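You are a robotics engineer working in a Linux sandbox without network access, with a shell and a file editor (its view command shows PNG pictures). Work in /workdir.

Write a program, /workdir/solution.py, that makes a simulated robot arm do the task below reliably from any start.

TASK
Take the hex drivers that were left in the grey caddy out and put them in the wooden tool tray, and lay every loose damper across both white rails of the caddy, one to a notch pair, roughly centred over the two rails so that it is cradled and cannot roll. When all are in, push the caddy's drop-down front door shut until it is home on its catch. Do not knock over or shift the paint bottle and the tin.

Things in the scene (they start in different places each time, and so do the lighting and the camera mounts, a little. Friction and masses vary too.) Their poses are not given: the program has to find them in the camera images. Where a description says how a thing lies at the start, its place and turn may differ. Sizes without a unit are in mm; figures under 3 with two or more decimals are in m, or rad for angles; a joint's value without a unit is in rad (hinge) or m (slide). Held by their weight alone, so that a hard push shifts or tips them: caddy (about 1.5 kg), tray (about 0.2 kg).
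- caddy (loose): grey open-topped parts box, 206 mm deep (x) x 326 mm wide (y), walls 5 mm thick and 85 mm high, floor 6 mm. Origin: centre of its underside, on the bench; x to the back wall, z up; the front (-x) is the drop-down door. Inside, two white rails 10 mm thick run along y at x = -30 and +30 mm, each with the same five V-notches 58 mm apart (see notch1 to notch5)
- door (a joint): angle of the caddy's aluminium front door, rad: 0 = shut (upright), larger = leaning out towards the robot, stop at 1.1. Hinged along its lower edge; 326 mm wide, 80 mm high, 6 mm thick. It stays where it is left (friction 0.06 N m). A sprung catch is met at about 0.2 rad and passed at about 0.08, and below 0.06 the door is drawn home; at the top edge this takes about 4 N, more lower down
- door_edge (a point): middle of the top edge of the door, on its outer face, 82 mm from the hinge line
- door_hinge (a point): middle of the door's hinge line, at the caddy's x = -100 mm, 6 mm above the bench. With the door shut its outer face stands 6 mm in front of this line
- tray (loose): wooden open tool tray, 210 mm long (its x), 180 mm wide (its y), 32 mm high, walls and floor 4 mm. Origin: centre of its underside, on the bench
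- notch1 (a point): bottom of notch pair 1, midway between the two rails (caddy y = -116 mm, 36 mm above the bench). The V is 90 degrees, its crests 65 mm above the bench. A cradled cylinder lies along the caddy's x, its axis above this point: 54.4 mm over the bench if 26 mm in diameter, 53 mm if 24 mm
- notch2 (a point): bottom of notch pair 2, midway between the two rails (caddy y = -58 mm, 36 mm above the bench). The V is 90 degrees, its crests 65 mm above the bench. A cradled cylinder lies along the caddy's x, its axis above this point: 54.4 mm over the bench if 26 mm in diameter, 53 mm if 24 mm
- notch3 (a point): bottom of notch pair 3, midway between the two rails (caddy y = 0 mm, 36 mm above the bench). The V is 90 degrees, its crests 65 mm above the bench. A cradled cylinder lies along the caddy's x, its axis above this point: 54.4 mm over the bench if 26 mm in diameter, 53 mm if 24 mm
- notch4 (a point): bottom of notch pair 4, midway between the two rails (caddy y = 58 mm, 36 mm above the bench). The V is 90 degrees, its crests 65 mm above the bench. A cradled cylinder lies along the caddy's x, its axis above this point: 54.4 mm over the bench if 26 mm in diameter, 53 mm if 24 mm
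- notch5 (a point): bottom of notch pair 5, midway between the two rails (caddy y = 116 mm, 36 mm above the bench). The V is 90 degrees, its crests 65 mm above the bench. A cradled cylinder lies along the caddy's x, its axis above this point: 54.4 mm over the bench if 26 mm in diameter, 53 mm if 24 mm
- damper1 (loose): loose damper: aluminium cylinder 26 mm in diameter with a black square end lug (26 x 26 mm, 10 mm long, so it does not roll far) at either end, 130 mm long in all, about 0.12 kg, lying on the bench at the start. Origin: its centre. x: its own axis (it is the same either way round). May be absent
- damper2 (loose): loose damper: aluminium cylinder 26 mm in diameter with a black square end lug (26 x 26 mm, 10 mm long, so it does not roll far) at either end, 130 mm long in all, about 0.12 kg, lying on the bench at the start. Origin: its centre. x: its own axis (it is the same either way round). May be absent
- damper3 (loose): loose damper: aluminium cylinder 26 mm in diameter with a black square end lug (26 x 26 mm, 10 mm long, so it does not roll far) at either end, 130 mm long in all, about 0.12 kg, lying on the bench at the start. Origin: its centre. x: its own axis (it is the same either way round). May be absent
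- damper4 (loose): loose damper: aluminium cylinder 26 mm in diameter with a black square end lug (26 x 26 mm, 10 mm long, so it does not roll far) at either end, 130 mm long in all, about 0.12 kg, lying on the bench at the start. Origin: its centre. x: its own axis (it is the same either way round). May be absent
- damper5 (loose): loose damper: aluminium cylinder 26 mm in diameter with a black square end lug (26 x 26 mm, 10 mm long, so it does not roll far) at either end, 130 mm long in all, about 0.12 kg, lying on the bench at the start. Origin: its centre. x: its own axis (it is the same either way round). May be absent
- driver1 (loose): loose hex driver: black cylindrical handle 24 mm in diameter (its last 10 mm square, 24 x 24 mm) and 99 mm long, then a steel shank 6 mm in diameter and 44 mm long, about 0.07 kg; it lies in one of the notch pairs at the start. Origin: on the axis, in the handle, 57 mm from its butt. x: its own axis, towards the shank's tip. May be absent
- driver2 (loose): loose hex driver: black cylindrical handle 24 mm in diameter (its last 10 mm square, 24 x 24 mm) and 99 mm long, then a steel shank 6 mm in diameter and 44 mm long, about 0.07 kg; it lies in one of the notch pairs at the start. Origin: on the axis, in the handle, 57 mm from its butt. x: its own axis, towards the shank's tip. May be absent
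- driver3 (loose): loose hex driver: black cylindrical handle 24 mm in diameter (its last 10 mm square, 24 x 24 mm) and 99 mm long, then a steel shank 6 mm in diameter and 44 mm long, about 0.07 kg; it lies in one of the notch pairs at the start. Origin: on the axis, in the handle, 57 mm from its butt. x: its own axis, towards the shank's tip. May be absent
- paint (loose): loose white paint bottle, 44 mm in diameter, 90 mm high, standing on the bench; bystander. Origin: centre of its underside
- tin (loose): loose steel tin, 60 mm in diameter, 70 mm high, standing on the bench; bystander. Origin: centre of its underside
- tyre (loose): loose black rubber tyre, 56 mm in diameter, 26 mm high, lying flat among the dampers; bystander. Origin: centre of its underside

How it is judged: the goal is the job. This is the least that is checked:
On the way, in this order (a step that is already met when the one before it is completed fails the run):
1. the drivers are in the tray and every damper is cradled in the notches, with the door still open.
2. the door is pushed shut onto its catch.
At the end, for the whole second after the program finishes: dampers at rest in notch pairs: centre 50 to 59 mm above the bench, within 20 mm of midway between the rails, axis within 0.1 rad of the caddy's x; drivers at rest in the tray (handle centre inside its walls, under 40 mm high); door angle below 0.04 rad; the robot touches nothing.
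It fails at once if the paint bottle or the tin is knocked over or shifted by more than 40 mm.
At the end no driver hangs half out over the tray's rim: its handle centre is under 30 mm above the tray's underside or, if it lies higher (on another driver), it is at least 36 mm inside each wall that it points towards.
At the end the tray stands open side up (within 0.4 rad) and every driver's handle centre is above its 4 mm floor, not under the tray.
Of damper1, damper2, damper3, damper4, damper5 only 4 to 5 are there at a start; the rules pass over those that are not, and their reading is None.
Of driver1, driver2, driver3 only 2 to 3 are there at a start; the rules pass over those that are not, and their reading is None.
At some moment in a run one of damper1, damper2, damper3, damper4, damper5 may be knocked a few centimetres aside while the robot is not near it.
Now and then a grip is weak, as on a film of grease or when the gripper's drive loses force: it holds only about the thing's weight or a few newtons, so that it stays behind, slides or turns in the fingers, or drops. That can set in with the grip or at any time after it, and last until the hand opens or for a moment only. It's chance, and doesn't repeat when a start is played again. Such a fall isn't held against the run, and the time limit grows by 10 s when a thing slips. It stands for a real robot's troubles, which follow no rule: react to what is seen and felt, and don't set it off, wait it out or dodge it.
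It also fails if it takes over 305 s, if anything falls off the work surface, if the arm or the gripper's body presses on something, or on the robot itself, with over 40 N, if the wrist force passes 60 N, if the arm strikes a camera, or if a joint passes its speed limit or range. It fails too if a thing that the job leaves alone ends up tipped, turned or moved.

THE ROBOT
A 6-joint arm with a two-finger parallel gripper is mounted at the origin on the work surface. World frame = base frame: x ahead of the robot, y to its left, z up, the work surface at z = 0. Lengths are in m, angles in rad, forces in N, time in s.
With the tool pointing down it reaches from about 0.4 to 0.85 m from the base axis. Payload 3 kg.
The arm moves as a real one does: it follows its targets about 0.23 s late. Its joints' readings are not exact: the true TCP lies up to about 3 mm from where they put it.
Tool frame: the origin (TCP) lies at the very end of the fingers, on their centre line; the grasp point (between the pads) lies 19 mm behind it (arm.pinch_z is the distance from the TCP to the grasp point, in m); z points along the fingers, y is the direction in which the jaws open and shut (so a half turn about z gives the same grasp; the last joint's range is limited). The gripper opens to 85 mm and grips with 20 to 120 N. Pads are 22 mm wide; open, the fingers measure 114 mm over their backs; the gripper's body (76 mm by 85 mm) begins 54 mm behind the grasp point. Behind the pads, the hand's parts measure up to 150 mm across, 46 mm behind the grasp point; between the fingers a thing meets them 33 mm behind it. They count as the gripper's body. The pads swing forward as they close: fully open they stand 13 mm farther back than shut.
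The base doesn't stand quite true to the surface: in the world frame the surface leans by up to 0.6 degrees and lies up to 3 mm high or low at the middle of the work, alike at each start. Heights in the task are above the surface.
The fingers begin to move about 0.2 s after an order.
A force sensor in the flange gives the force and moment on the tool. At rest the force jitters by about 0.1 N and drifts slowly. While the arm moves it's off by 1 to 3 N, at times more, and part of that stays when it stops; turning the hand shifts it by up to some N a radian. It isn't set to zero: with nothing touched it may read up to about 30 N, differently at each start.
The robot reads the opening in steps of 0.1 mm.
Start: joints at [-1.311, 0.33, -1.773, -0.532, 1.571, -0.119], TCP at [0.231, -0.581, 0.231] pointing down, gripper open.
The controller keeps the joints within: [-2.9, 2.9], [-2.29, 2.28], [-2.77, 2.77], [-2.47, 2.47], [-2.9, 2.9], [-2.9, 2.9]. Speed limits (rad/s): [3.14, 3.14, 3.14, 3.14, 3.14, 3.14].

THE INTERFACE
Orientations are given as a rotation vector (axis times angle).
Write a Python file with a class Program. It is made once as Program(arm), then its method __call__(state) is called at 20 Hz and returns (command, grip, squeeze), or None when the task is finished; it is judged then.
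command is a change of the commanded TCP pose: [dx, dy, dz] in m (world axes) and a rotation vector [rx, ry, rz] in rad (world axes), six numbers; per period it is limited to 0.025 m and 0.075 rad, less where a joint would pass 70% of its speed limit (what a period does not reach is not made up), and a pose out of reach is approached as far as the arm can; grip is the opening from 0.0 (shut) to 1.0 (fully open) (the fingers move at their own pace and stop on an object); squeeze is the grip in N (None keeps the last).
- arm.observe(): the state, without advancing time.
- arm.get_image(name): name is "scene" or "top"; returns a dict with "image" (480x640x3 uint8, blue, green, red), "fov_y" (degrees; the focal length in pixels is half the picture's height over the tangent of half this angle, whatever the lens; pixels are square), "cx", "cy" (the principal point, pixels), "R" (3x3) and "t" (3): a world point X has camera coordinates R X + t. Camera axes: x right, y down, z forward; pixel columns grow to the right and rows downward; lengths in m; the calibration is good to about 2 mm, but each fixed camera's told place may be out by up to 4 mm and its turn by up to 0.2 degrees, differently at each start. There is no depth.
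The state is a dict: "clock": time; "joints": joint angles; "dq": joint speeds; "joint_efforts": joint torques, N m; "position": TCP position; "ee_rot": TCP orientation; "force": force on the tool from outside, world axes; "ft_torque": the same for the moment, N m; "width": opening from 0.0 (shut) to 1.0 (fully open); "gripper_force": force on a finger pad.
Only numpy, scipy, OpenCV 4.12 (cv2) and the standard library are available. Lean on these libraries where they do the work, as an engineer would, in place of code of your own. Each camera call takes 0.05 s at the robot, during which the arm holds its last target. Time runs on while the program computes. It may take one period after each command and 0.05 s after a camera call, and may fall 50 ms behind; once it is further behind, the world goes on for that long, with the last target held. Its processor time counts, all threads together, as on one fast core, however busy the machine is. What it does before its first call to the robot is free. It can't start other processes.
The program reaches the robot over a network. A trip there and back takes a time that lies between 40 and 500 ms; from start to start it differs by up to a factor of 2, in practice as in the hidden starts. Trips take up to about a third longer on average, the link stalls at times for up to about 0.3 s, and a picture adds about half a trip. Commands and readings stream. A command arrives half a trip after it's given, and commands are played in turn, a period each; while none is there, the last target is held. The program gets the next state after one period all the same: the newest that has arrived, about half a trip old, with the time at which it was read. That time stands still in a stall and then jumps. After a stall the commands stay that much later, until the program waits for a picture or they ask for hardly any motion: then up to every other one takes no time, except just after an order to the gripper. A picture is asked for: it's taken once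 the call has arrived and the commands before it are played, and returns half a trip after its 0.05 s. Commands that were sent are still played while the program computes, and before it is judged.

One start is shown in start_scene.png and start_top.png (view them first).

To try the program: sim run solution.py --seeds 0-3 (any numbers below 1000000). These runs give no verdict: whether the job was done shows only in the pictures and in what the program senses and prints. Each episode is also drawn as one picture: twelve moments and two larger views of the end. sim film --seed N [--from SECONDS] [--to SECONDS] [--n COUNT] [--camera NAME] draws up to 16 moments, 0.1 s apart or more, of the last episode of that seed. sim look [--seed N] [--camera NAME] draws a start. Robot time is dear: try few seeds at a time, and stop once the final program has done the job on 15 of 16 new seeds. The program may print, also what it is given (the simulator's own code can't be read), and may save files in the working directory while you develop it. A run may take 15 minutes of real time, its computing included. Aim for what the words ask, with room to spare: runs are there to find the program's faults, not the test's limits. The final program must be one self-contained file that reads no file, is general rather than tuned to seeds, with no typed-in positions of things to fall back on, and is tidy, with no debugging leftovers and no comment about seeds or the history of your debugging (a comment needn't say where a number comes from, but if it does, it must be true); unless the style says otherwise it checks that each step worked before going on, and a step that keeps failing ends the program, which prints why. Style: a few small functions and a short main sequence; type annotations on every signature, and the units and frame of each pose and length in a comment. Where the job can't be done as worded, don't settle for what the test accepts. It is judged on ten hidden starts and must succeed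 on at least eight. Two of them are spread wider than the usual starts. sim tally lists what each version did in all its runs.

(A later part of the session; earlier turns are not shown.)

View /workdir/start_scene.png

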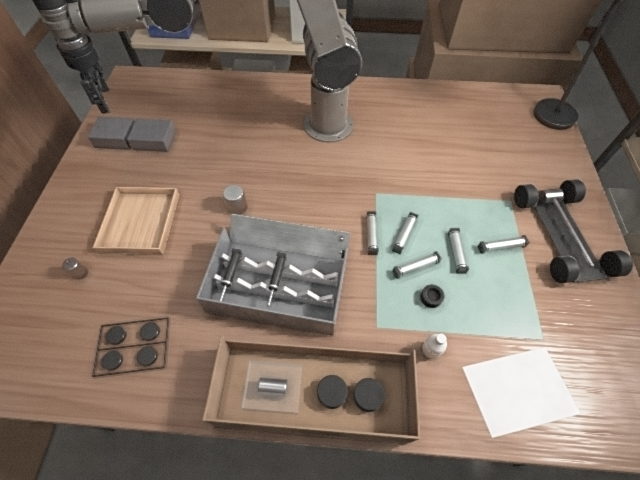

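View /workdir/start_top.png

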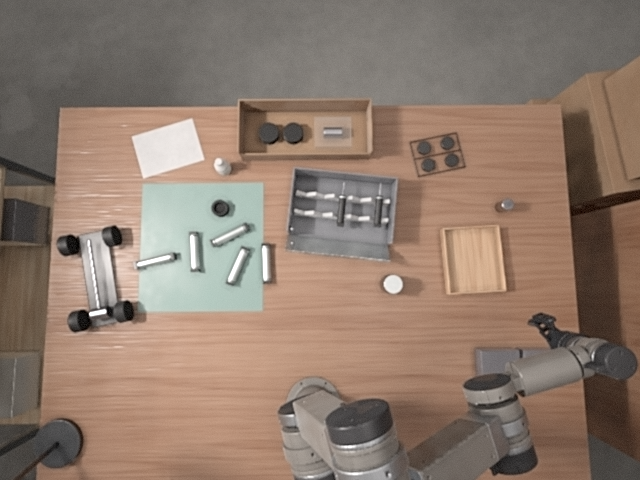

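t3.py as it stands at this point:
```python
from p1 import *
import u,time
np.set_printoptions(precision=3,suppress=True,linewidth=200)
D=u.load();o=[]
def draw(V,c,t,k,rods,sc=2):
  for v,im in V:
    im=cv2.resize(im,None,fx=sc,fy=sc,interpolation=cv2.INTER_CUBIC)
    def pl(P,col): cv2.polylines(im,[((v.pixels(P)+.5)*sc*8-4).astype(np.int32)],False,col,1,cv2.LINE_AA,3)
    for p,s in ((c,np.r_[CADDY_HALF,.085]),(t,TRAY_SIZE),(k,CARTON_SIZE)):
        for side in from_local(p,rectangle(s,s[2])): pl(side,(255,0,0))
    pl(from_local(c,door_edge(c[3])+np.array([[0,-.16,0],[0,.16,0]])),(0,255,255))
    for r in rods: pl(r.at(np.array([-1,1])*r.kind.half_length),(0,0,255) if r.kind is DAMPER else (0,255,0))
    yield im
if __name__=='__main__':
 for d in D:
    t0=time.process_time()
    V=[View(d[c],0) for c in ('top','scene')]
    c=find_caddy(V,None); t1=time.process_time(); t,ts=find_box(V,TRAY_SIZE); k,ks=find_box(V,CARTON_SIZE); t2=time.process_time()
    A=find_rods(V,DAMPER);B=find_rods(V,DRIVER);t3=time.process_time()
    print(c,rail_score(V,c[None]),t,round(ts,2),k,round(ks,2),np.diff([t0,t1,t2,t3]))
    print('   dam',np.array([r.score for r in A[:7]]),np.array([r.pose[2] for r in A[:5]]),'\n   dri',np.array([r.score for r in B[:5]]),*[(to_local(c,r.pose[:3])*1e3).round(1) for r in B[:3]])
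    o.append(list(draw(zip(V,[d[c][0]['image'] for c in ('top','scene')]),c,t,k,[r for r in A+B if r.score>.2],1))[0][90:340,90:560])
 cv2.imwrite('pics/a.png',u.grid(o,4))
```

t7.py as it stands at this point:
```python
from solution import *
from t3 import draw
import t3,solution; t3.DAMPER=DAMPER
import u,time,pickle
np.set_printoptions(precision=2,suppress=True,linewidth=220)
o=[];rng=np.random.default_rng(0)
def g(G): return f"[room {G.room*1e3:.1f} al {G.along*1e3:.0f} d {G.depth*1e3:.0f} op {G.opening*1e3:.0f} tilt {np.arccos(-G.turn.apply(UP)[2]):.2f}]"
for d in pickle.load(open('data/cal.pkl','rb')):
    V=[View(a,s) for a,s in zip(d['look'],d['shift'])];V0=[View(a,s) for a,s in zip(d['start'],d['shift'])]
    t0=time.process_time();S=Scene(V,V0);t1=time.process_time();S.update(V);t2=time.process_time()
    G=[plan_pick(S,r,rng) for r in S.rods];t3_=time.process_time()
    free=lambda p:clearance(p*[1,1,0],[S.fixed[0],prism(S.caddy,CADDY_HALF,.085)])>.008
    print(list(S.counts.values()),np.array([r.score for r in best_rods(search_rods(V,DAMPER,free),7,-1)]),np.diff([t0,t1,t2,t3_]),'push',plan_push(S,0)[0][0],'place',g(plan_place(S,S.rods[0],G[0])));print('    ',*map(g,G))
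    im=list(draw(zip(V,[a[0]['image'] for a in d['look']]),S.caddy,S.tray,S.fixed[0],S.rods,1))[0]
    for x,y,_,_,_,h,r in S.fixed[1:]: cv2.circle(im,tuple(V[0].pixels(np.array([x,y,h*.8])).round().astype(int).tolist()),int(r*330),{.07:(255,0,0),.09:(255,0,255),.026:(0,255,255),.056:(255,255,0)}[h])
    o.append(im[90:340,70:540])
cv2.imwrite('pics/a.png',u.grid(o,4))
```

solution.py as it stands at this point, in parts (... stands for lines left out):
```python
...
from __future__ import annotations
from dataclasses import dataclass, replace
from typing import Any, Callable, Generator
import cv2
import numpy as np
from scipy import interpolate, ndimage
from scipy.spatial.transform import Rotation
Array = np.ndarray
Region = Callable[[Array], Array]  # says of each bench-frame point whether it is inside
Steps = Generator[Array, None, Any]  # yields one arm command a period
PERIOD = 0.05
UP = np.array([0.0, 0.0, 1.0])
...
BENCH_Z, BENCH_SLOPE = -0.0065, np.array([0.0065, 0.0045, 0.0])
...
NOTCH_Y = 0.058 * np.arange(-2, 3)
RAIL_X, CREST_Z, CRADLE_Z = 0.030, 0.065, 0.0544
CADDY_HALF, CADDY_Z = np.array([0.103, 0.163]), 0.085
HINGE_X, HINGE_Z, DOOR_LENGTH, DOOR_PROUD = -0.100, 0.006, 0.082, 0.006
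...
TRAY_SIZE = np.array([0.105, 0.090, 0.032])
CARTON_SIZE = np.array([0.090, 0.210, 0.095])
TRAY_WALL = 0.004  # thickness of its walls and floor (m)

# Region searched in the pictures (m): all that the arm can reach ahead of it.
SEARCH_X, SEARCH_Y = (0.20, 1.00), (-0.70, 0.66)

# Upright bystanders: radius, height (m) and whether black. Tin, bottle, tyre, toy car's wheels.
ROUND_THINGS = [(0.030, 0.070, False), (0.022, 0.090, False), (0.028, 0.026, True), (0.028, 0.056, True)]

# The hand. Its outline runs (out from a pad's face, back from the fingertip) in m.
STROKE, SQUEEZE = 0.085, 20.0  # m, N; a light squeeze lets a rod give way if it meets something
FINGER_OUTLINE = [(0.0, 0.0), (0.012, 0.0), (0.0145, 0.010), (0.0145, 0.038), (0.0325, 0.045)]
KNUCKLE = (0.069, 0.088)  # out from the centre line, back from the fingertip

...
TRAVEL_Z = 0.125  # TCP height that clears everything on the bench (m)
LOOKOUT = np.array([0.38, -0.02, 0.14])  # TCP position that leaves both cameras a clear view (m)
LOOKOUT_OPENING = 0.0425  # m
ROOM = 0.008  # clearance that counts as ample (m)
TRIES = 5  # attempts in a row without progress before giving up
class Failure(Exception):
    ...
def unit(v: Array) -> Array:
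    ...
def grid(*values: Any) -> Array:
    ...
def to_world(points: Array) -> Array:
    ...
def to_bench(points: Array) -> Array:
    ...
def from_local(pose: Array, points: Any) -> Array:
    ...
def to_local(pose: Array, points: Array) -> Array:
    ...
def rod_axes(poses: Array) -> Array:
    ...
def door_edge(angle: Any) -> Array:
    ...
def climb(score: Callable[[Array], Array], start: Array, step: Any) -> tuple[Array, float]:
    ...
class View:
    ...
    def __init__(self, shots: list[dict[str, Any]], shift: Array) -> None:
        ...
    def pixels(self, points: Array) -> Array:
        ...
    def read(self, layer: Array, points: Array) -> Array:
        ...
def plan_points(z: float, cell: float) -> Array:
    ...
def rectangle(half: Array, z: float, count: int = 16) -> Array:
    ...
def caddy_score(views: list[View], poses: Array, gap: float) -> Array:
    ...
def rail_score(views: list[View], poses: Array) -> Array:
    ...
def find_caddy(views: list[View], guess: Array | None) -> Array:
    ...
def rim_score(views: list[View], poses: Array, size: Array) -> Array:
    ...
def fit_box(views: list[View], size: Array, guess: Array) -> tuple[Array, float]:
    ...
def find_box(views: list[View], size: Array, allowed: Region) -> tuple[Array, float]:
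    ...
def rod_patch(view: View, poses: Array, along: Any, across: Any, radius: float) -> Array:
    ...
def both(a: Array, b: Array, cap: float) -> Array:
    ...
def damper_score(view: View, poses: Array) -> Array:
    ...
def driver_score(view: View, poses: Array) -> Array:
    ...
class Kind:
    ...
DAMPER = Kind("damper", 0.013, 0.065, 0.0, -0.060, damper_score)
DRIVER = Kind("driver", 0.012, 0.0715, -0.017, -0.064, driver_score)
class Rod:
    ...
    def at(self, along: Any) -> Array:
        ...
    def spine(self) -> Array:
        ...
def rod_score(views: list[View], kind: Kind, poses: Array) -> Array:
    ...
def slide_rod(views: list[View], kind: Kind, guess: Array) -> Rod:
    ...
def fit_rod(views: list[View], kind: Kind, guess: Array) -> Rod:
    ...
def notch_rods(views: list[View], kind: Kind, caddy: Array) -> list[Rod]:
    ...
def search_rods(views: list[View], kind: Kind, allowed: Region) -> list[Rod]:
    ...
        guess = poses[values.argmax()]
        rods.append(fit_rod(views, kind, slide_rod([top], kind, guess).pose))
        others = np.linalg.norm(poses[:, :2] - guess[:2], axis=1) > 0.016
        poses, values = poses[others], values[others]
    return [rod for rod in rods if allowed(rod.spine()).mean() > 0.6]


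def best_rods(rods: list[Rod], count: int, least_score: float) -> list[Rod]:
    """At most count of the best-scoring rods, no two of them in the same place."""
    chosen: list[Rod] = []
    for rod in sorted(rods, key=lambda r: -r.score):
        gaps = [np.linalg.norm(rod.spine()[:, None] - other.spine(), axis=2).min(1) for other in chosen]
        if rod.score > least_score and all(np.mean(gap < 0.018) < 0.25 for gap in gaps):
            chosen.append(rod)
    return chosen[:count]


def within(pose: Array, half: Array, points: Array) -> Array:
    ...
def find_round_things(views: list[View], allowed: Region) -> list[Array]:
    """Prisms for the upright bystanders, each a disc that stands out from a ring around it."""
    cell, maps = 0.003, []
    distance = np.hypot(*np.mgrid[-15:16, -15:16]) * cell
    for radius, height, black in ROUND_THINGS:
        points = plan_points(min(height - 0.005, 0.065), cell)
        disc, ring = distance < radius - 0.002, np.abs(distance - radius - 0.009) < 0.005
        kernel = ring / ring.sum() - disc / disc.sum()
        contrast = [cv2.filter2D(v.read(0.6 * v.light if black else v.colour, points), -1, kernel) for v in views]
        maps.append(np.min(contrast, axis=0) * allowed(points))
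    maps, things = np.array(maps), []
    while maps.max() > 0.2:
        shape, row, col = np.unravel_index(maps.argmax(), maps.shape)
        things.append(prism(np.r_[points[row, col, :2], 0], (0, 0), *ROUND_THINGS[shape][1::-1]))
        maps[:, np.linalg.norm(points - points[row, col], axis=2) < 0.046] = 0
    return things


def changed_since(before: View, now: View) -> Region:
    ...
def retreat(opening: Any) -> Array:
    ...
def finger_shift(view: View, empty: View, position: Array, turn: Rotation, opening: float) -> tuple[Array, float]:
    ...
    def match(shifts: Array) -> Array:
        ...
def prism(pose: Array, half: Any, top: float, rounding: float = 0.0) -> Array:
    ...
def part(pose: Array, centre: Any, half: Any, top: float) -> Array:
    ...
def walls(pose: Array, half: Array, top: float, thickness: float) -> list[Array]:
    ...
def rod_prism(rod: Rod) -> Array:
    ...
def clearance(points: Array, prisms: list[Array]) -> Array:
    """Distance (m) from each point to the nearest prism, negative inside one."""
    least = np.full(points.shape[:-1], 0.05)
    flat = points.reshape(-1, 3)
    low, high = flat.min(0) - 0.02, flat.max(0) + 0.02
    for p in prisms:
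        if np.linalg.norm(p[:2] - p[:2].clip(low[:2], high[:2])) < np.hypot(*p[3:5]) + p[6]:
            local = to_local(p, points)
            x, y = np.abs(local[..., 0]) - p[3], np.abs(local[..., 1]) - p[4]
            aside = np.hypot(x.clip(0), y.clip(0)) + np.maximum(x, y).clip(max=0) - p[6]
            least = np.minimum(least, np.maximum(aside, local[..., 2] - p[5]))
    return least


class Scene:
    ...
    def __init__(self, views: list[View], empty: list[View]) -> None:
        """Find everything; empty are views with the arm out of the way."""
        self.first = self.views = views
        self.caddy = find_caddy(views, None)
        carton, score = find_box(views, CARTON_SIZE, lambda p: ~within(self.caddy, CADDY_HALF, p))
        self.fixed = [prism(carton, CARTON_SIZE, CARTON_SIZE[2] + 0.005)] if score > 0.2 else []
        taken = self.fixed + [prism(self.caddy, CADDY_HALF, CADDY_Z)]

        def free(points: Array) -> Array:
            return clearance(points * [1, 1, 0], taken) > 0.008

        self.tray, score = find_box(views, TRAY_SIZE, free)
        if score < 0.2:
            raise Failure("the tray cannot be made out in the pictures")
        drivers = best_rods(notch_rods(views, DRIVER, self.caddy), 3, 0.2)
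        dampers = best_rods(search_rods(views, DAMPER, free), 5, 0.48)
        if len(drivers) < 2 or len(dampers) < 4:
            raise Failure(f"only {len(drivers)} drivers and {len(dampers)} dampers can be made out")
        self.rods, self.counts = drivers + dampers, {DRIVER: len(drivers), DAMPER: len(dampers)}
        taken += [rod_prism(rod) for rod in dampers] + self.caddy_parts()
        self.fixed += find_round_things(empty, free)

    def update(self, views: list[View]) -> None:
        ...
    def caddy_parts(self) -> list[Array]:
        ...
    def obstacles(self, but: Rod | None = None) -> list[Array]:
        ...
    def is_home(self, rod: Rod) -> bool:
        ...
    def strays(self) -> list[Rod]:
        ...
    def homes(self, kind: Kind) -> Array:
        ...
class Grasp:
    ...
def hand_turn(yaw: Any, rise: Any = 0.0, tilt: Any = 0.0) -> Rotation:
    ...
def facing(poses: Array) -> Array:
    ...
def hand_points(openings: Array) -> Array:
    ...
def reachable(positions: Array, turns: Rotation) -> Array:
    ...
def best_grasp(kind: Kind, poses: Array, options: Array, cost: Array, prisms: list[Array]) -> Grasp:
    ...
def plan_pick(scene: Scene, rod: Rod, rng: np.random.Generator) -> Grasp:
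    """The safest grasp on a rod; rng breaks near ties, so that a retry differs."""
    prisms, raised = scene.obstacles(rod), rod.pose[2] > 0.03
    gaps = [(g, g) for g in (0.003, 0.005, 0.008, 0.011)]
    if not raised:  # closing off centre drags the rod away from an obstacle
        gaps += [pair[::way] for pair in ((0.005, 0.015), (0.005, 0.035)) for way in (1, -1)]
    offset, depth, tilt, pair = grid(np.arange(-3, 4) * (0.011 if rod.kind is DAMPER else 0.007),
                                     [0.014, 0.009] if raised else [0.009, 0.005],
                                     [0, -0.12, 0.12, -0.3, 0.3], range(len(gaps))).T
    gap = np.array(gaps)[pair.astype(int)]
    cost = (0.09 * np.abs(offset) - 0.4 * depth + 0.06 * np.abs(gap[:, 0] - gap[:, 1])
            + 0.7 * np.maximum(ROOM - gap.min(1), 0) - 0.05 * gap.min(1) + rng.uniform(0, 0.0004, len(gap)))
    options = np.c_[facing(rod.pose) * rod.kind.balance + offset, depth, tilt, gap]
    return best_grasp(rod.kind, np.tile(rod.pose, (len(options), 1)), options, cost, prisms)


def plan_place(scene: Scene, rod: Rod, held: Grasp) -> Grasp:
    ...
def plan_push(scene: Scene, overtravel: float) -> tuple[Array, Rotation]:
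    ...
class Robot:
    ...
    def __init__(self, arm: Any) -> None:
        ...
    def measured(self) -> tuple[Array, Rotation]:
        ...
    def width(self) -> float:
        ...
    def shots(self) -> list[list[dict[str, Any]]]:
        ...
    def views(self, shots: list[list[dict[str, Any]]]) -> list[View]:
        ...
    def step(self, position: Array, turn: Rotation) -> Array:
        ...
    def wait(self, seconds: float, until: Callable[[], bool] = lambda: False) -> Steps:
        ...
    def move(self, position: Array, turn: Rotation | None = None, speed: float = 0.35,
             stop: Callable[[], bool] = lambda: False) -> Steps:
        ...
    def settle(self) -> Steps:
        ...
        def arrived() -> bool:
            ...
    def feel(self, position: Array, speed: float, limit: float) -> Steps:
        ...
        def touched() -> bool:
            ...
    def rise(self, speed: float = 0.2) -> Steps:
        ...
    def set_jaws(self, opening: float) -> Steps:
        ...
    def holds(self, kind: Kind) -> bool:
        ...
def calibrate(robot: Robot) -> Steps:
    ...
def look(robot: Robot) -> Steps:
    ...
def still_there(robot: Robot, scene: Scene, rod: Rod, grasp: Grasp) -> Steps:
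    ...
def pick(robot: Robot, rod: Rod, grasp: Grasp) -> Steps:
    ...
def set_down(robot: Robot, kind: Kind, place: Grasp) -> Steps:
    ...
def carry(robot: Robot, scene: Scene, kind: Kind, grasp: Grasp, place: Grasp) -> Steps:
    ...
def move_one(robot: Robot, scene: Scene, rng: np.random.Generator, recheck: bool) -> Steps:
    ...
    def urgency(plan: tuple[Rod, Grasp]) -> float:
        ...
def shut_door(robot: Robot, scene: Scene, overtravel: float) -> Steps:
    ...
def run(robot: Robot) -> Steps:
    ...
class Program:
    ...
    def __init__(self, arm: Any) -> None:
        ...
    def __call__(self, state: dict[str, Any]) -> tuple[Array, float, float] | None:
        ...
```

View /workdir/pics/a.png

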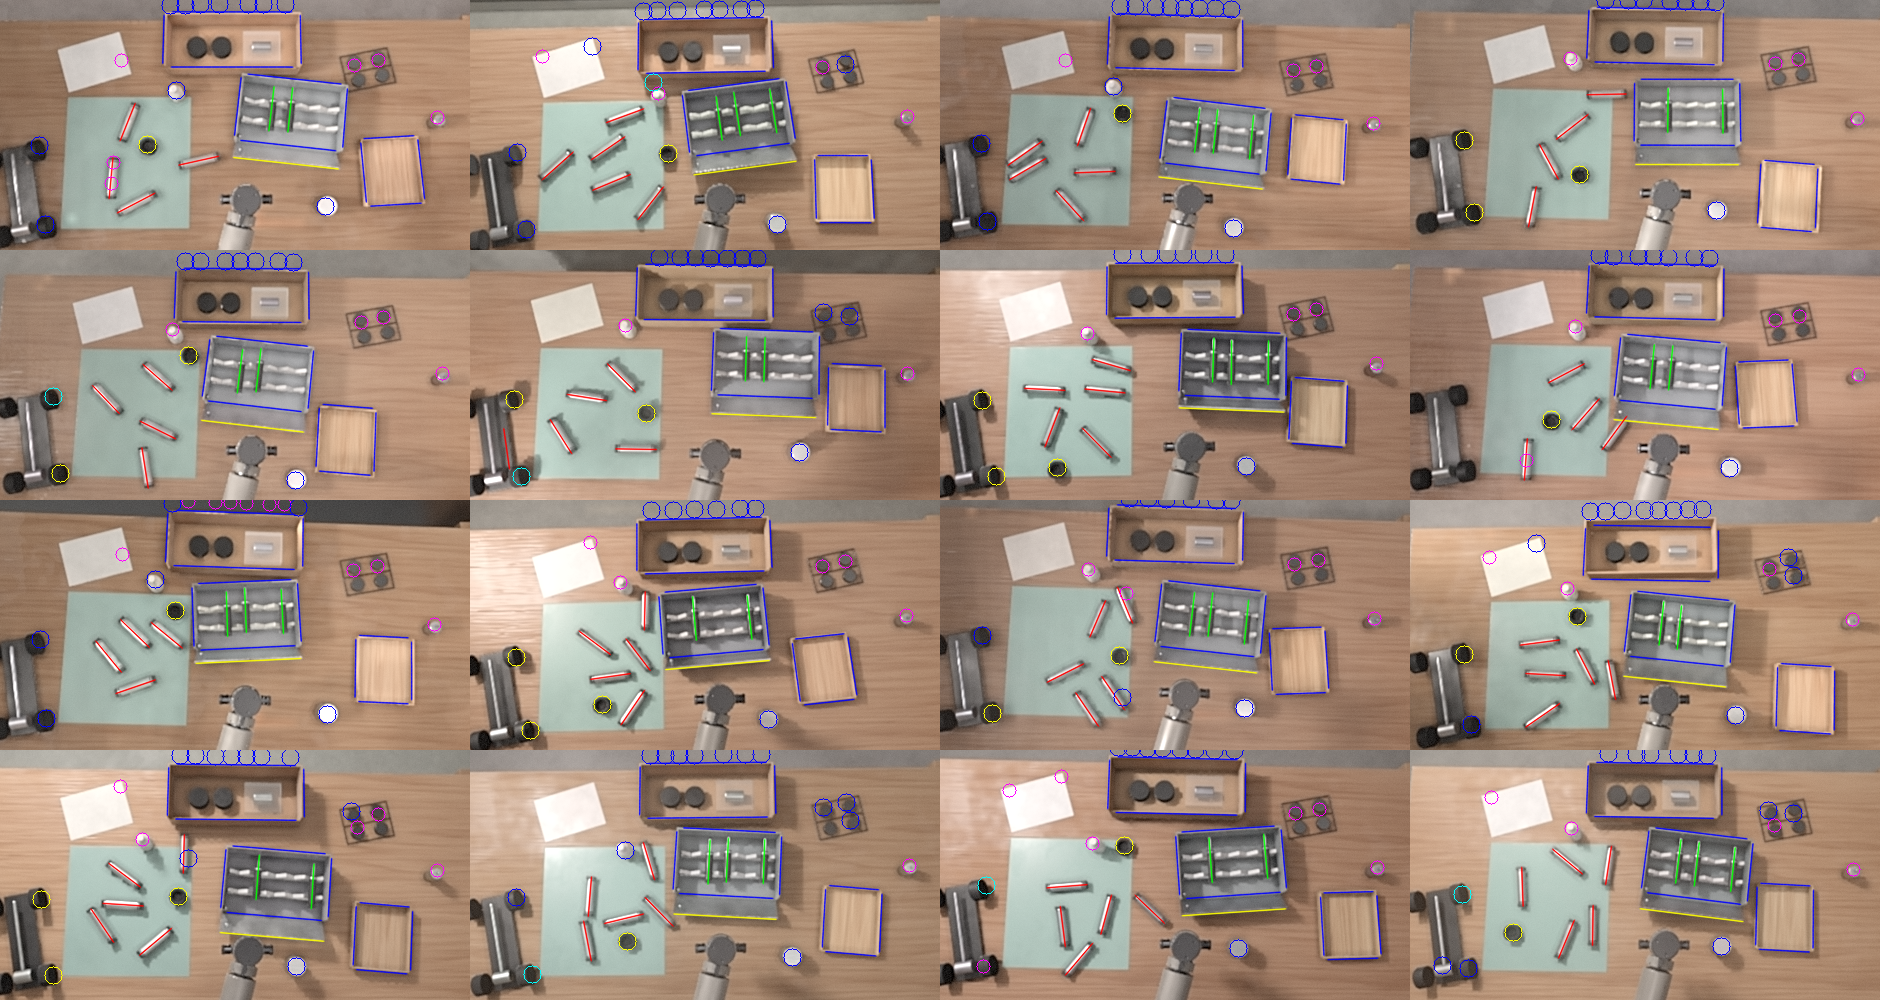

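```bash
cd /workdir; python3 - <<'E'
s=open('solution.py').read()
def rep(a,b):
    global s
    assert a in s,a
    s=s.replace(a,b)
rep('''# Upright bystanders: radius, height (m) and whether black. Tin, bottle, tyre, toy car's wheels.
ROUND_THINGS = [(0.030, 0.070, False), (0.022, 0.090, False), (0.028, 0.026, True), (0.028, 0.056, True)]''',
'''# Upright bystanders: radius, height to keep clear of, height at which it shows best (m), black or not.
ROUND_THINGS = [(0.030, 0.090, 0.060, False),  # tin, which may be taken for the taller bottle
                (0.022, 0.090, 0.040, False),  # paint bottle
                (0.028, 0.026, 0.015, True),  # tyre
                (0.030, 0.056, 0.035, True)]  # wheels of the model car''')
rep('''    for radius, height, black in ROUND_THINGS:
        points = plan_points(min(height - 0.005, 0.065), cell)''','''    for radius, _, z, black in ROUND_THINGS:
        points = plan_points(z, cell)''')
rep('''        things.append(prism(np.r_[points[row, col, :2], 0], (0, 0), *ROUND_THINGS[shape][1::-1]))
''','''        radius, height = ROUND_THINGS[shape][:2]
        things.append(prism(np.r_[points[row, col, :2], 0], (0, 0), height, radius))
''')
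rep('''        def free(points: Array) -> Array:
            return clearance(points * [1, 1, 0], taken) > 0.008
''','''        def free(points: Array, margin: float = 0.008) -> Array:
            return clearance(points * [1, 1, 0], taken) > margin
''')
rep("find_round_things(empty, free)","find_round_things(empty, lambda points: free(points, 0.018))")
rep("            least = np.minimum(least, np.maximum(aside, local[..., 2] - p[5]))","            above = local[..., 2] - p[5]\n            least = np.minimum(least, np.where(above > 0, np.hypot(aside.clip(0), above), aside))")
rep("dampers = best_rods(search_rods(views, DAMPER, free), 5, 0.48)","dampers = best_rods([rod for rod in search_rods(views, DAMPER, free) if on_bench(views[0], rod)], 5, 0.45)")
rep("def best_rods",'''def on_bench(top: View, rod: Rod) -> bool:
    """Whether a rod lies flat with wood or mat beside it, unlike the model car's metal parts."""
    beside = rod_patch(top, rod.pose[None], np.linspace(-50, 50, 9), [-24, 24], 0)[0]
    bare = (top.read(top.colour, beside) > 0.35) | (top.read(top.light, beside) > np.log(170))
    return bool(rod.pose[2] < 0.02 and bare.mean(0).max() > 0.7)


def best_rods''')
rep("[0, -0.12, 0.12, -0.3, 0.3]","[0, -0.12, 0.12, -0.22, 0.22, -0.32, 0.32]")
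open('solution.py','w').write(s)
E
sed -i 's/best_rods(search_rods(V,DAMPER,free),7,-1)/best_rods([r for r in search_rods(V,DAMPER,free) if on_bench(V[0],r)],7,-1)/; s/np.arccos(-G.turn.apply(UP)\[2\])/np.arccos(min(1,-G.turn.apply(UP)[2]))/; s/\.07:(255,0,0),//' t7.py; OMP_NUM_THREADS=1 python3 t7.py | awk 'NR%2==1{print substr($0,1,60)} NR%2==0{n=split($0,a,"]"); for(i=1;i<n;i++) if (a[i]!~/room 8.0/) printf "%s]",a[i]; print ""}'
cat > hooks.py <<'E'

# ---- development logging
import pickle as _pk, os as _os
np.set_printoptions(precision=1,suppress=True,linewidth=220)
_id=f"{_os.getpid()}"; _R={}; _looks=[]; _log=[]
def _t(): return f"{_R['r'].state['clock']:6.1f}"
_shots=Robot.shots
def _s(self):
    o=_shots(self); _looks.append(dict(shots=o,t=self.state['clock'])); return o
Robot.shots=_s
def _show(S):
    _looks[-1].update(shifts=_R['r'].shifts,caddy=S.caddy,tray=S.tray,rods=[(r.kind.name,r.pose,r.score) for r in S.rods])
    def f(r):
        h=S.is_home(r); l=to_local(S.tray if r.kind is DRIVER and within(S.tray,TRAY_SIZE,r.pose[:3]) else S.caddy,r.pose[:3])*1e3
        return f"{r.kind.name[1]}{'*' if h else ''}({l[0]:.0f},{l[1]:.0f},{l[2]:.0f}{f' p{r.pose[4]:.2f}' if abs(r.pose[4])>.05 else ''})={r.score:.2f}"
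    print(_t(),f"L{len(_looks)-1} c({S.caddy[0]*1e3:.0f},{S.caddy[1]*1e3:.0f},{S.caddy[2]:.3f},d{S.caddy[3]:.2f})",*map(f,sorted(S.rods,key=lambda r:(r.kind.name,r.pose[1]))))
_i=Scene.__init__;_u=Scene.update
def _i2(S,*a): _i(S,*a); print('id',_id,'shifts',_R['r'].shifts.ravel()); _show(S)
def _u2(S,*a): _u(S,*a); _show(S)
Scene.__init__=_i2;Scene.update=_u2
_pp=plan_place
def _g(G): return f"[room {G.room*1e3:.1f} al {G.along*1e3:.0f} d {G.depth*1e3:.0f} op {G.opening*1e3:.0f} tilt {np.arccos(min(1,-G.turn.apply(UP)[2])):.2f}]"
def plan_place(S,r,h):
    p=_pp(S,r,h)
    if min(h.room,p.room)<.0065 or h.depth<.008: print('        tight',_g(h),_g(p))
    return p
_P=Program
class Program(_P):
    def __init__(s,arm): super().__init__(arm); _R['r']=s.robot
    def __call__(s,st):
        g=s.steps; n=[]
        while g is not None and hasattr(g,'gi_code'): n.append(g.gi_code.co_name); g=g.gi_yieldfrom
        _log.append(dict(st,cmd=s.robot.position,op=s.robot.opening,where='/'.join(n[1:])))
        k=len(_looks); o=super().__call__(st)
        if o is None or len(_looks)!=k or len(_log)%40==0: _pk.dump(_log,open(f'/workdir/data/log_{_id}.pkl','wb'))
        if o is None or len(_looks)!=k: _pk.dump(_looks[-1],open(f'/workdir/data/look_{_id}_{len(_looks)-1:02d}.pkl','wb'))
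        return o
E
cat solution.py hooks.py > dev.py; time sim run dev.py --seeds 0-1
```

```text
[2, 4] [ 1.1   1.06  1.04  1.04  0.2  -0.14] [1.35 0.18 0.12
 [room 7.8 al -17 d 14 op 46 tilt 0.00]
[3, 5] [1.03 0.95 0.82 0.75 0.67 0.31 0.17] [1.38 0.16 0.2 ]

[3, 5] [1.13 1.11 1.07 0.98 0.95 0.33 0.26] [1.33 0.15 0.2 ]
 [room 6.8 al 22 d 9 op 32 tilt 0.00] [room 4.9 al 22 d 9 op 32 tilt 0.00]
[2, 4] [1.05 0.99 0.99 0.97 0.31 0.18 0.03] [1.3  0.15 0.15]

[2, 4] [ 0.89  0.89  0.88  0.82  0.19 -0.22] [1.35 0.17 0.15

[2, 5] [0.94 0.89 0.86 0.6  0.59 0.17 0.16] [1.43 0.16 0.16]

[3, 5] [1.14 1.08 0.91 0.87 0.82 0.38 0.28] [1.38 0.17 0.2 ]

[2, 4] [ 1.14  1.07  0.92  0.57  0.24 -0.21] [1.36 0.16 0.17

[3, 4] [1.14 1.09 1.07 1.07 0.3  0.21 0.16] [1.41 0.17 0.21]
 [room 7.6 al -17 d 14 op 40 tilt 0.22]
[2, 5] [1.13 1.   0.94 0.83 0.79 0.08] [1.41 0.16 0.26] push
 [room 6.1 al 0 d 5 op 48 tilt 0.22]
[3, 5] [ 1.1   1.03  1.03  0.96  0.87  0.3  -0.01] [1.39 0.1

[2, 5] [1.23 0.97 0.95 0.95 0.92 0.28 0.19] [1.34 0.15 0.18]

[2, 5] [1.29 1.08 1.04 1.02 0.91 0.31 0.18] [1.31 0.17 0.17]
 [room 7.6 al -10 d 14 op 40 tilt 0.22]
[3, 5] [ 1.19  1.13  0.95  0.9   0.87  0.27 -0.21] [1.34 0.1
 [room 7.7 al 11 d 9 op 42 tilt 0.00]
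[2, 5] [1.06 0.99 0.9  0.85 0.8  0.38 0.31] [1.35 0.17 0.18]

[3, 5] [0.99 0.88 0.78 0.73 0.71 0.11 0.06] [1.39 0.19 0.21]

seed 0: ran (131.92 s, 7.95 s of it while the program computed)
  peaks (forces smoothed over 0.04 s; joint_speed as a share of its limit): {'wrist_N': 10.35, 'joint_speed': 0.61}
  printed:
    id 27918 shifts [-1.5 -1.3  0.9 -1.9]
      12.7 L3 c(640,-160,-0.116,d0.66) a(-172,269,13)=1.10 a(-325,447,13)=1.06 a(-74,511,13)=1.09 a(-257,536,13)=1.15 r(14,0,53)=0.71 r(11,59,53)=0.61
      30.9 L4 c(640,-160,-0.116,d0.66) a(-172,269,13)=1.08 a(-325,447,13)=1.04 a(-75,511,13)=1.08 a(-257,536,13)=1.14 r*(-0,-51,12)=0.74 r(11,59,53)=0.63
      47.4 L5 c(640,-160,-0.116,d0.66) a(-172,269,13)=1.08 a(-325,447,13)=1.04 a(-74,511,13)=1.08 a(-257,536,13)=1.14 r*(-1,-50,12)=0.73 r*(-1,-3,12)=0.75
      65.3 L6 c(641,-160,-0.116,d0.66) a*(-1,-116,51)=0.89 a(-326,447,13)=1.05 a(-75,511,13)=1.07 a(-327,539,13)=1.10 r*(-1,-50,12)=0.72 r*(-1,-2,12)=0.74
      83.4 L7 c(641,-160,-0.116,d0.66) a*(-1,-116,51)=0.92 a*(1,-58,51)=0.87 a(-326,447,13)=1.05 a(-327,539,13)=1.09 r*(-1,-50,12)=0.73 r*(-1,-3,12)=0.75
     101.3 L8 c(641,-160,-0.116,d0.66) a*(-1,-116,51)=0.91 a*(1,-58,51)=0.89 a*(1,-0,50)=0.84 a(-327,539,13)=1.11 r*(-1,-50,12)=0.72 r*(-1,-2,12)=0.75
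     118.8 L9 c(641,-160,-0.116,d0.66) a*(-1,-116,51)=0.91 a*(0,-58,51)=0.89 a*(1,-0,51)=0.85 a*(1,59,51)=0.88 r*(-0,-50,12)=0.73 r*(-1,-3,12)=0.74
     129.1 L10 c(645,-160,-0.121,d0.07) a*(-2,-116,52)=0.91 a*(-1,-58,53)=0.89 a*(-0,0,51)=0.86 a*(-0,59,49)=0.87 r*(-0,-55,12)=0.73 r*(-2,-7,12)=0.74
    Done: the drivers are in the tray, the dampers are cradled and the door is shut.
seed 1: ran (128.24 s, 11.08 s of it while the program computed)
  peaks (forces smoothed over 0.04 s; joint_speed as a share of its limit): {'wrist_N': 23.03, 'joint_speed': 0.5}
  printed:
    id 27919 shifts [-2.2  0.8  0.8  1.3]
      12.3 L3 c(632,-82,0.113,d0.72) a(-226,309,13)=0.75 a(67,361,13)=1.03 a(-144,426,13)=0.95 a(-32,427,13)=0.83 a(-68,594,13)=0.68 r(10,-116,53)=0.60 r(16,-0,53)=0.61 r(9,58,53)=0.61
      29.5 L4 c(632,-82,0.113,d0.72) a(-226,309,13)=0.74 a(67,361,13)=0.99 a(-144,426,13)=0.89 a(-32,427,13)=0.80 a(-68,594,13)=0.65 r(-51,-46,12)=0.66 r(10,-115,53)=0.62 r(9,58,53)=0.64
            tight [room 8.0 al -10 d 14 op 46 tilt 0.00] [room 3.6 al -10 d 14 op 32 tilt 0.00]
      46.3 L5 c(632,-82,0.111,d0.72) a(-226,309,13)=0.74 a(67,361,13)=0.99 a(-144,426,13)=0.90 a(-33,427,13)=0.80 a(-100,656,13)=0.78 r(-51,-47,12)=0.67 r(-49,2,12)=0.68 r(10,-115,53)=0.62
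            tight [room 8.0 al -10 d 14 op 40 tilt 0.22] [room 3.7 al -10 d 14 op 32 tilt 0.00]
      62.3 L6 c(632,-81,0.113,d0.72) a(-226,308,13)=0.74 a(68,360,13)=0.99 a(-143,425,13)=0.89 a(-32,426,13)=0.80 a(-99,655,13)=0.78 r(-51,-46,12)=0.67 r(-49,2,12)=0.68 r(-52,50,12)=0.63
            tight [room 6.4 al 17 d 9 op 30 tilt 0.00] [room 4.4 al 17 d 9 op 32 tilt 0.12]
      77.0 L7 c(632,-81,0.113,d0.72) a(-226,308,13)=0.74 a(68,360,13)=0.99 a(-143,425,13)=0.89 a(-32,426,13)=0.80 a(-99,655,13)=0.78 r(-50,-49,12)=0.66 r*(3,4,20 p-0.16)=0.61 r(-51,49,12)=0.68
            tight [room 5.3 al 17 d 5 op 34 tilt 0.00] [room 7.5 al 17 d 5 op 32 tilt 0.00]
      91.9 L8 c(632,-81,0.113,d0.72) a(-226,308,13)=0.74 a(68,360,13)=0.99 a(-143,425,13)=0.89 a(-32,426,13)=0.80 a(-99,655,13)=0.78 r*(5,-45,20 p-0.18)=0.66 r*(3,4,19 p-0.17)=0.60 r(-51,49,12)=0.67
            tight [room -1.1 al 17 d 9 op 40 tilt 0.12] [room 1.4 al 17 d 9 op 32 tilt 0.00]
    102 s: driver: the fingers were blocked on the way down
     105.1 L9 c(632,-81,0.111,d0.72) a(-226,308,13)=0.74 a(67,360,13)=0.99 a(-144,425,13)=0.89 a(-33,426,13)=0.80 a(-100,655,13)=0.78 r*(4,-45,18 p-0.19)=0.69 r*(4,6,22 p-0.16)=0.60 r(-52,50,12)=0.66
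            tight [room 3.1 al 17 d 5 op 30 tilt 0.12] [room 1.2 al 17 d 5 op 32 tilt 0.24]
     119.1 L10 c(632,-81,0.113,d0.72) a(-226,308,13)=0.74 a(68,360,13)=0.99 a(-143,425,13)=0.89 a(-32,426,13)=0.80 a(-99,655,13)=0.78 r*(5,-45,18 p-0.20)=0.69 r*(4,6,21 p-0.16)=0.60 r(5,51,25 p-0.15)=0.62
            tight [room 3.9 al 17 d 9 op 30 tilt 0.15] [room -0.8 al 17 d 9 op 32 tilt 0.00]
    119 s: there is no room to set a driver down
     121.3 L11 c(632,-81,0.113,d0.72) a(-226,308,13)=0.74 a(68,360,13)=0.99 a(-143,425,13)=0.90 a(-32,426,13)=0.80 a(-99,655,13)=0.78 r*(5,-45,18 p-0.20)=0.69 r*(5,6,21 p-0.17)=0.61 r(5,51,25 p-0.15)=0.63
            tight [room 3.6 al 17 d 9 op 30 tilt 0.15] [room -0.9 al 17 d 9 op 32 tilt 0.00]
    121 s: there is no room to set a driver down
     123.4 L12 c(632,-81,0.113,d0.72) a(-226,308,13)=0.74 a(68,360,13)=0.99 a(-143,425,13)=0.89 a(-32,426,13)=0.80 a(-99,655,13)=0.78 r*(5,-45,18 p-0.20)=0.69 r*(5,6,22 p-0.16)=0.60 r(5,51,25 p-0.15)=0.63
            tight [room 3.3 al 17 d 9 op 30 tilt 0.15] [room -1.0 al 17 d 9 op 32 tilt 0.00]
    123 s: there is no room to set a driver down
     125.5 L13 c(632,-81,0.113,d0.72) a(-226,308,13)=0.74 a(68,360,13)=0.99 a(-143,425,13)=0.89 a(-32,426,13)=0.80 a(-99,655,13)=0.78 r*(5,-45,19 p-0.20)=0.69 r*(4,6,21 p-0.16)=0.61 r(5,51,24 p-0.15)=0.63
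    Gave up: no progress in 5 tries; there is no room to set a driver down.
seed 0 drawn, picture: /workdir/pics/film_40_0.png
seed 1 drawn, picture: /workdir/pics/film_40_1.png
2 run

real	1m55.328s
user	0m0.024s
sys	0m0.004s
```

```bash
cd /workdir; cat > show.py <<'E'
import sys,pickle,u
from solution import *
import t3; t3.DAMPER=DAMPER
o=[]
for a in sys.argv[1:]:
    i,k=a.split(':'); d=pickle.load(open(f'data/look_{i}_{int(k):02d}.pkl','rb'))
    V=[View(a,s) for a,s in zip(d['shots'],d['shifts'])]
    rods=[Rod(DAMPER if n=='damper' else DRIVER,p,s) for n,p,s in d['rods']]
    A,B=t3.draw(zip(V,[a[0]['image'] for a in d['shots']]),d['caddy'],d['tray'],np.array([9,9,0.]),rods,2)
    o+=[A[280:680,200:1100],B[300:700,160:1060]]
cv2.imwrite('pics/a.png',u.grid(o,2))
E
python3 show.py 27918:9 27918:10 27919:6 27919:10; python3 - <<'E'
import pickle,numpy as np
np.set_printoptions(precision=1,suppress=True,linewidth=220)
L=pickle.load(open('data/log_27918.pkl','rb'))
w=None
for e in L:
    if e['where']!=w and 47<e['clock']<66: print(round(e['clock'],2),e['where'],round(e['width']*85,1),round(e['gripper_force'],1),e['force'])
    w=e['where']
for e in [e for e in L if 'shut' in e['where']][60::3]: print(round(e['clock'],2),e['where'],e['cmd']*1e3,e['position']*1e3,e['force'])
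E
```

View /workdir/pics/a.png

```text
48.99 move_one/still_there/move 42.5 0.0 [ -0.8   5.1 -13. ]
50.73 move_one/pick/move 48.0 0.0 [  4.6   8.3 -12.6]
52.34 move_one/pick/settle/wait 48.0 0.0 [  4.2   8.2 -12.7]
52.94 move_one/pick/feel/move 48.0 0.0 [  5.2   7.7 -12.5]
54.05 move_one/pick/feel/wait 48.0 0.0 [  5.    7.8 -11.8]
54.34 move_one/pick/set_jaws/wait 48.0 0.0 [  4.    8.  -12.5]
54.98 move_one/pick/rise/move 25.1 20.2 [  4.6   8.3 -12.4]
56.19 move_one/carry/move 25.2 15.2 [  4.5   7.2 -15.2]
59.28 move_one/carry/set_down/settle/wait 25.2 15.2 [ -1.1   6.8 -15. ]
59.74 move_one/carry/set_down/feel/move 25.2 15.2 [ -0.5   6.7 -14.7]
60.55 move_one/carry/set_down/feel/wait 25.2 15.2 [ -1.5   5.5 -14.2]
60.95 move_one/carry/set_down/feel/move 25.2 15.2 [ -0.3   5.6 -13.5]
61.85 move_one/carry/set_down/feel/wait 25.2 15.2 [  0.2   7.  -14.5]
62.1 move_one/carry/set_down/set_jaws/wait 25.2 15.2 [ -0.6   6.1 -13.7]
62.68 look/rise/move 34.0 0.0 [ -1.5   5.7 -12.7]
63.35 look/move 34.0 0.0 [ -1.6   6.8 -14.7]
64.79 look/settle/wait 42.5 0.0 [ -1.    5.9 -12.3]
123.36 shut_door/move [ 476.5 -141.3   50.6] [ 470.  -143.2   44.8] [ -2.    6.9 -12.7]
123.5 shut_door/move [ 479.  -141.6   52.8] [ 472.9 -142.9   45. ] [ -1.8   6.8 -13.3]
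123.65 shut_door/move [ 480.8 -141.8   54.1] [ 474.9 -142.1   44.6] [-7.4  4.4 -6.5]
123.8 shut_door/move [ 483.5 -142.2   56. ] [ 476.7 -141.7   44.9] [-6.9  6.5 -9.3]
123.96 shut_door/move [ 486.3 -142.5   57.9] [ 479.1 -141.9   46.5] [-7.   5.9 -7.9]
124.11 shut_door/move [ 488.2 -142.7   59. ] [ 481.7 -142.2   48.3] [-8.2  6.7 -7.6]
124.26 shut_door/move [ 491.1 -143.1   60.6] [ 484.  -142.5   50. ] [-8.4  6.6 -6.6]
124.41 shut_door/move [ 493.5 -143.3   61.9] [ 486.6 -142.8   51.5] [-8.3  6.8 -5.5]
124.55 shut_door/move [ 496.1 -143.6   63. ] [ 489.2 -143.1   52.9] [-6.7  6.1 -7.5]
124.71 shut_door/move [ 499.1 -144.    64.4] [ 491.7 -143.4   54.2] [-5.4  6.9 -8.6]
124.84 shut_door/move [ 501.2 -144.2   65.2] [ 494.6 -143.7   56.2] [ -3.1   5.5 -13.7]
125.01 shut_door/move [ 504.3 -144.6   66.2] [ 498.3 -144.    59.1] [ -1.6   6.3 -13.9]
125.15 shut_door/move [ 507.5 -145.    67.2] [ 501.1 -144.4   60.7] [ -2.1   6.5 -13.7]
125.31 shut_door/move [ 509.7 -145.2   67.8] [ 504.4 -144.7   62.1] [ -2.7   6.2 -14.2]
125.45 shut_door/move [ 512.9 -145.6   68.5] [ 507.  -145.    63.2] [ -2.    6.1 -13.4]
125.61 shut_door/move [ 515.6 -145.9   69.1] [ 510.1 -145.3   64.4] [ -2.    6.7 -13.8]
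125.75 shut_door/move [ 518.4 -146.2   69.4] [ 513.  -145.7   65.5] [ -5.8   6.2 -15.8]
125.9 shut_door/move [ 521.6 -146.6   69.8] [ 515.8 -146.1   66.8] [ -5.9   6.9 -17.7]
126.05 shut_door/wait [ 523.3 -146.8   70. ] [ 519.4 -146.6   68.1] [ -4.4   7.2 -12. ]
126.19 shut_door/wait [ 523.3 -146.8   70. ] [ 522.1 -146.9   67.7] [ -2.5   6.  -11.9]
126.35 shut_door/wait [ 523.3 -146.8   70. ] [ 523.1 -146.9   66.9] [ -1.7   6.3 -12.2]
126.5 shut_door/wait [ 523.3 -146.8   70. ] [ 523.3 -146.8   66.5] [ -0.8   6.2 -12.5]
126.66 shut_door/move [ 522.5 -146.7   70. ] [ 523.3 -146.8   66.3] [ -1.2   6.4 -12.3]
126.79 shut_door/move [ 515.8 -145.9   70. ] [ 523.3 -146.8   66.3] [ -1.2   6.1 -12.5]
126.95 shut_door/move [ 509.2 -145.2   70. ] [ 522.9 -146.6   66. ] [ -0.    5.8 -11.8]
```

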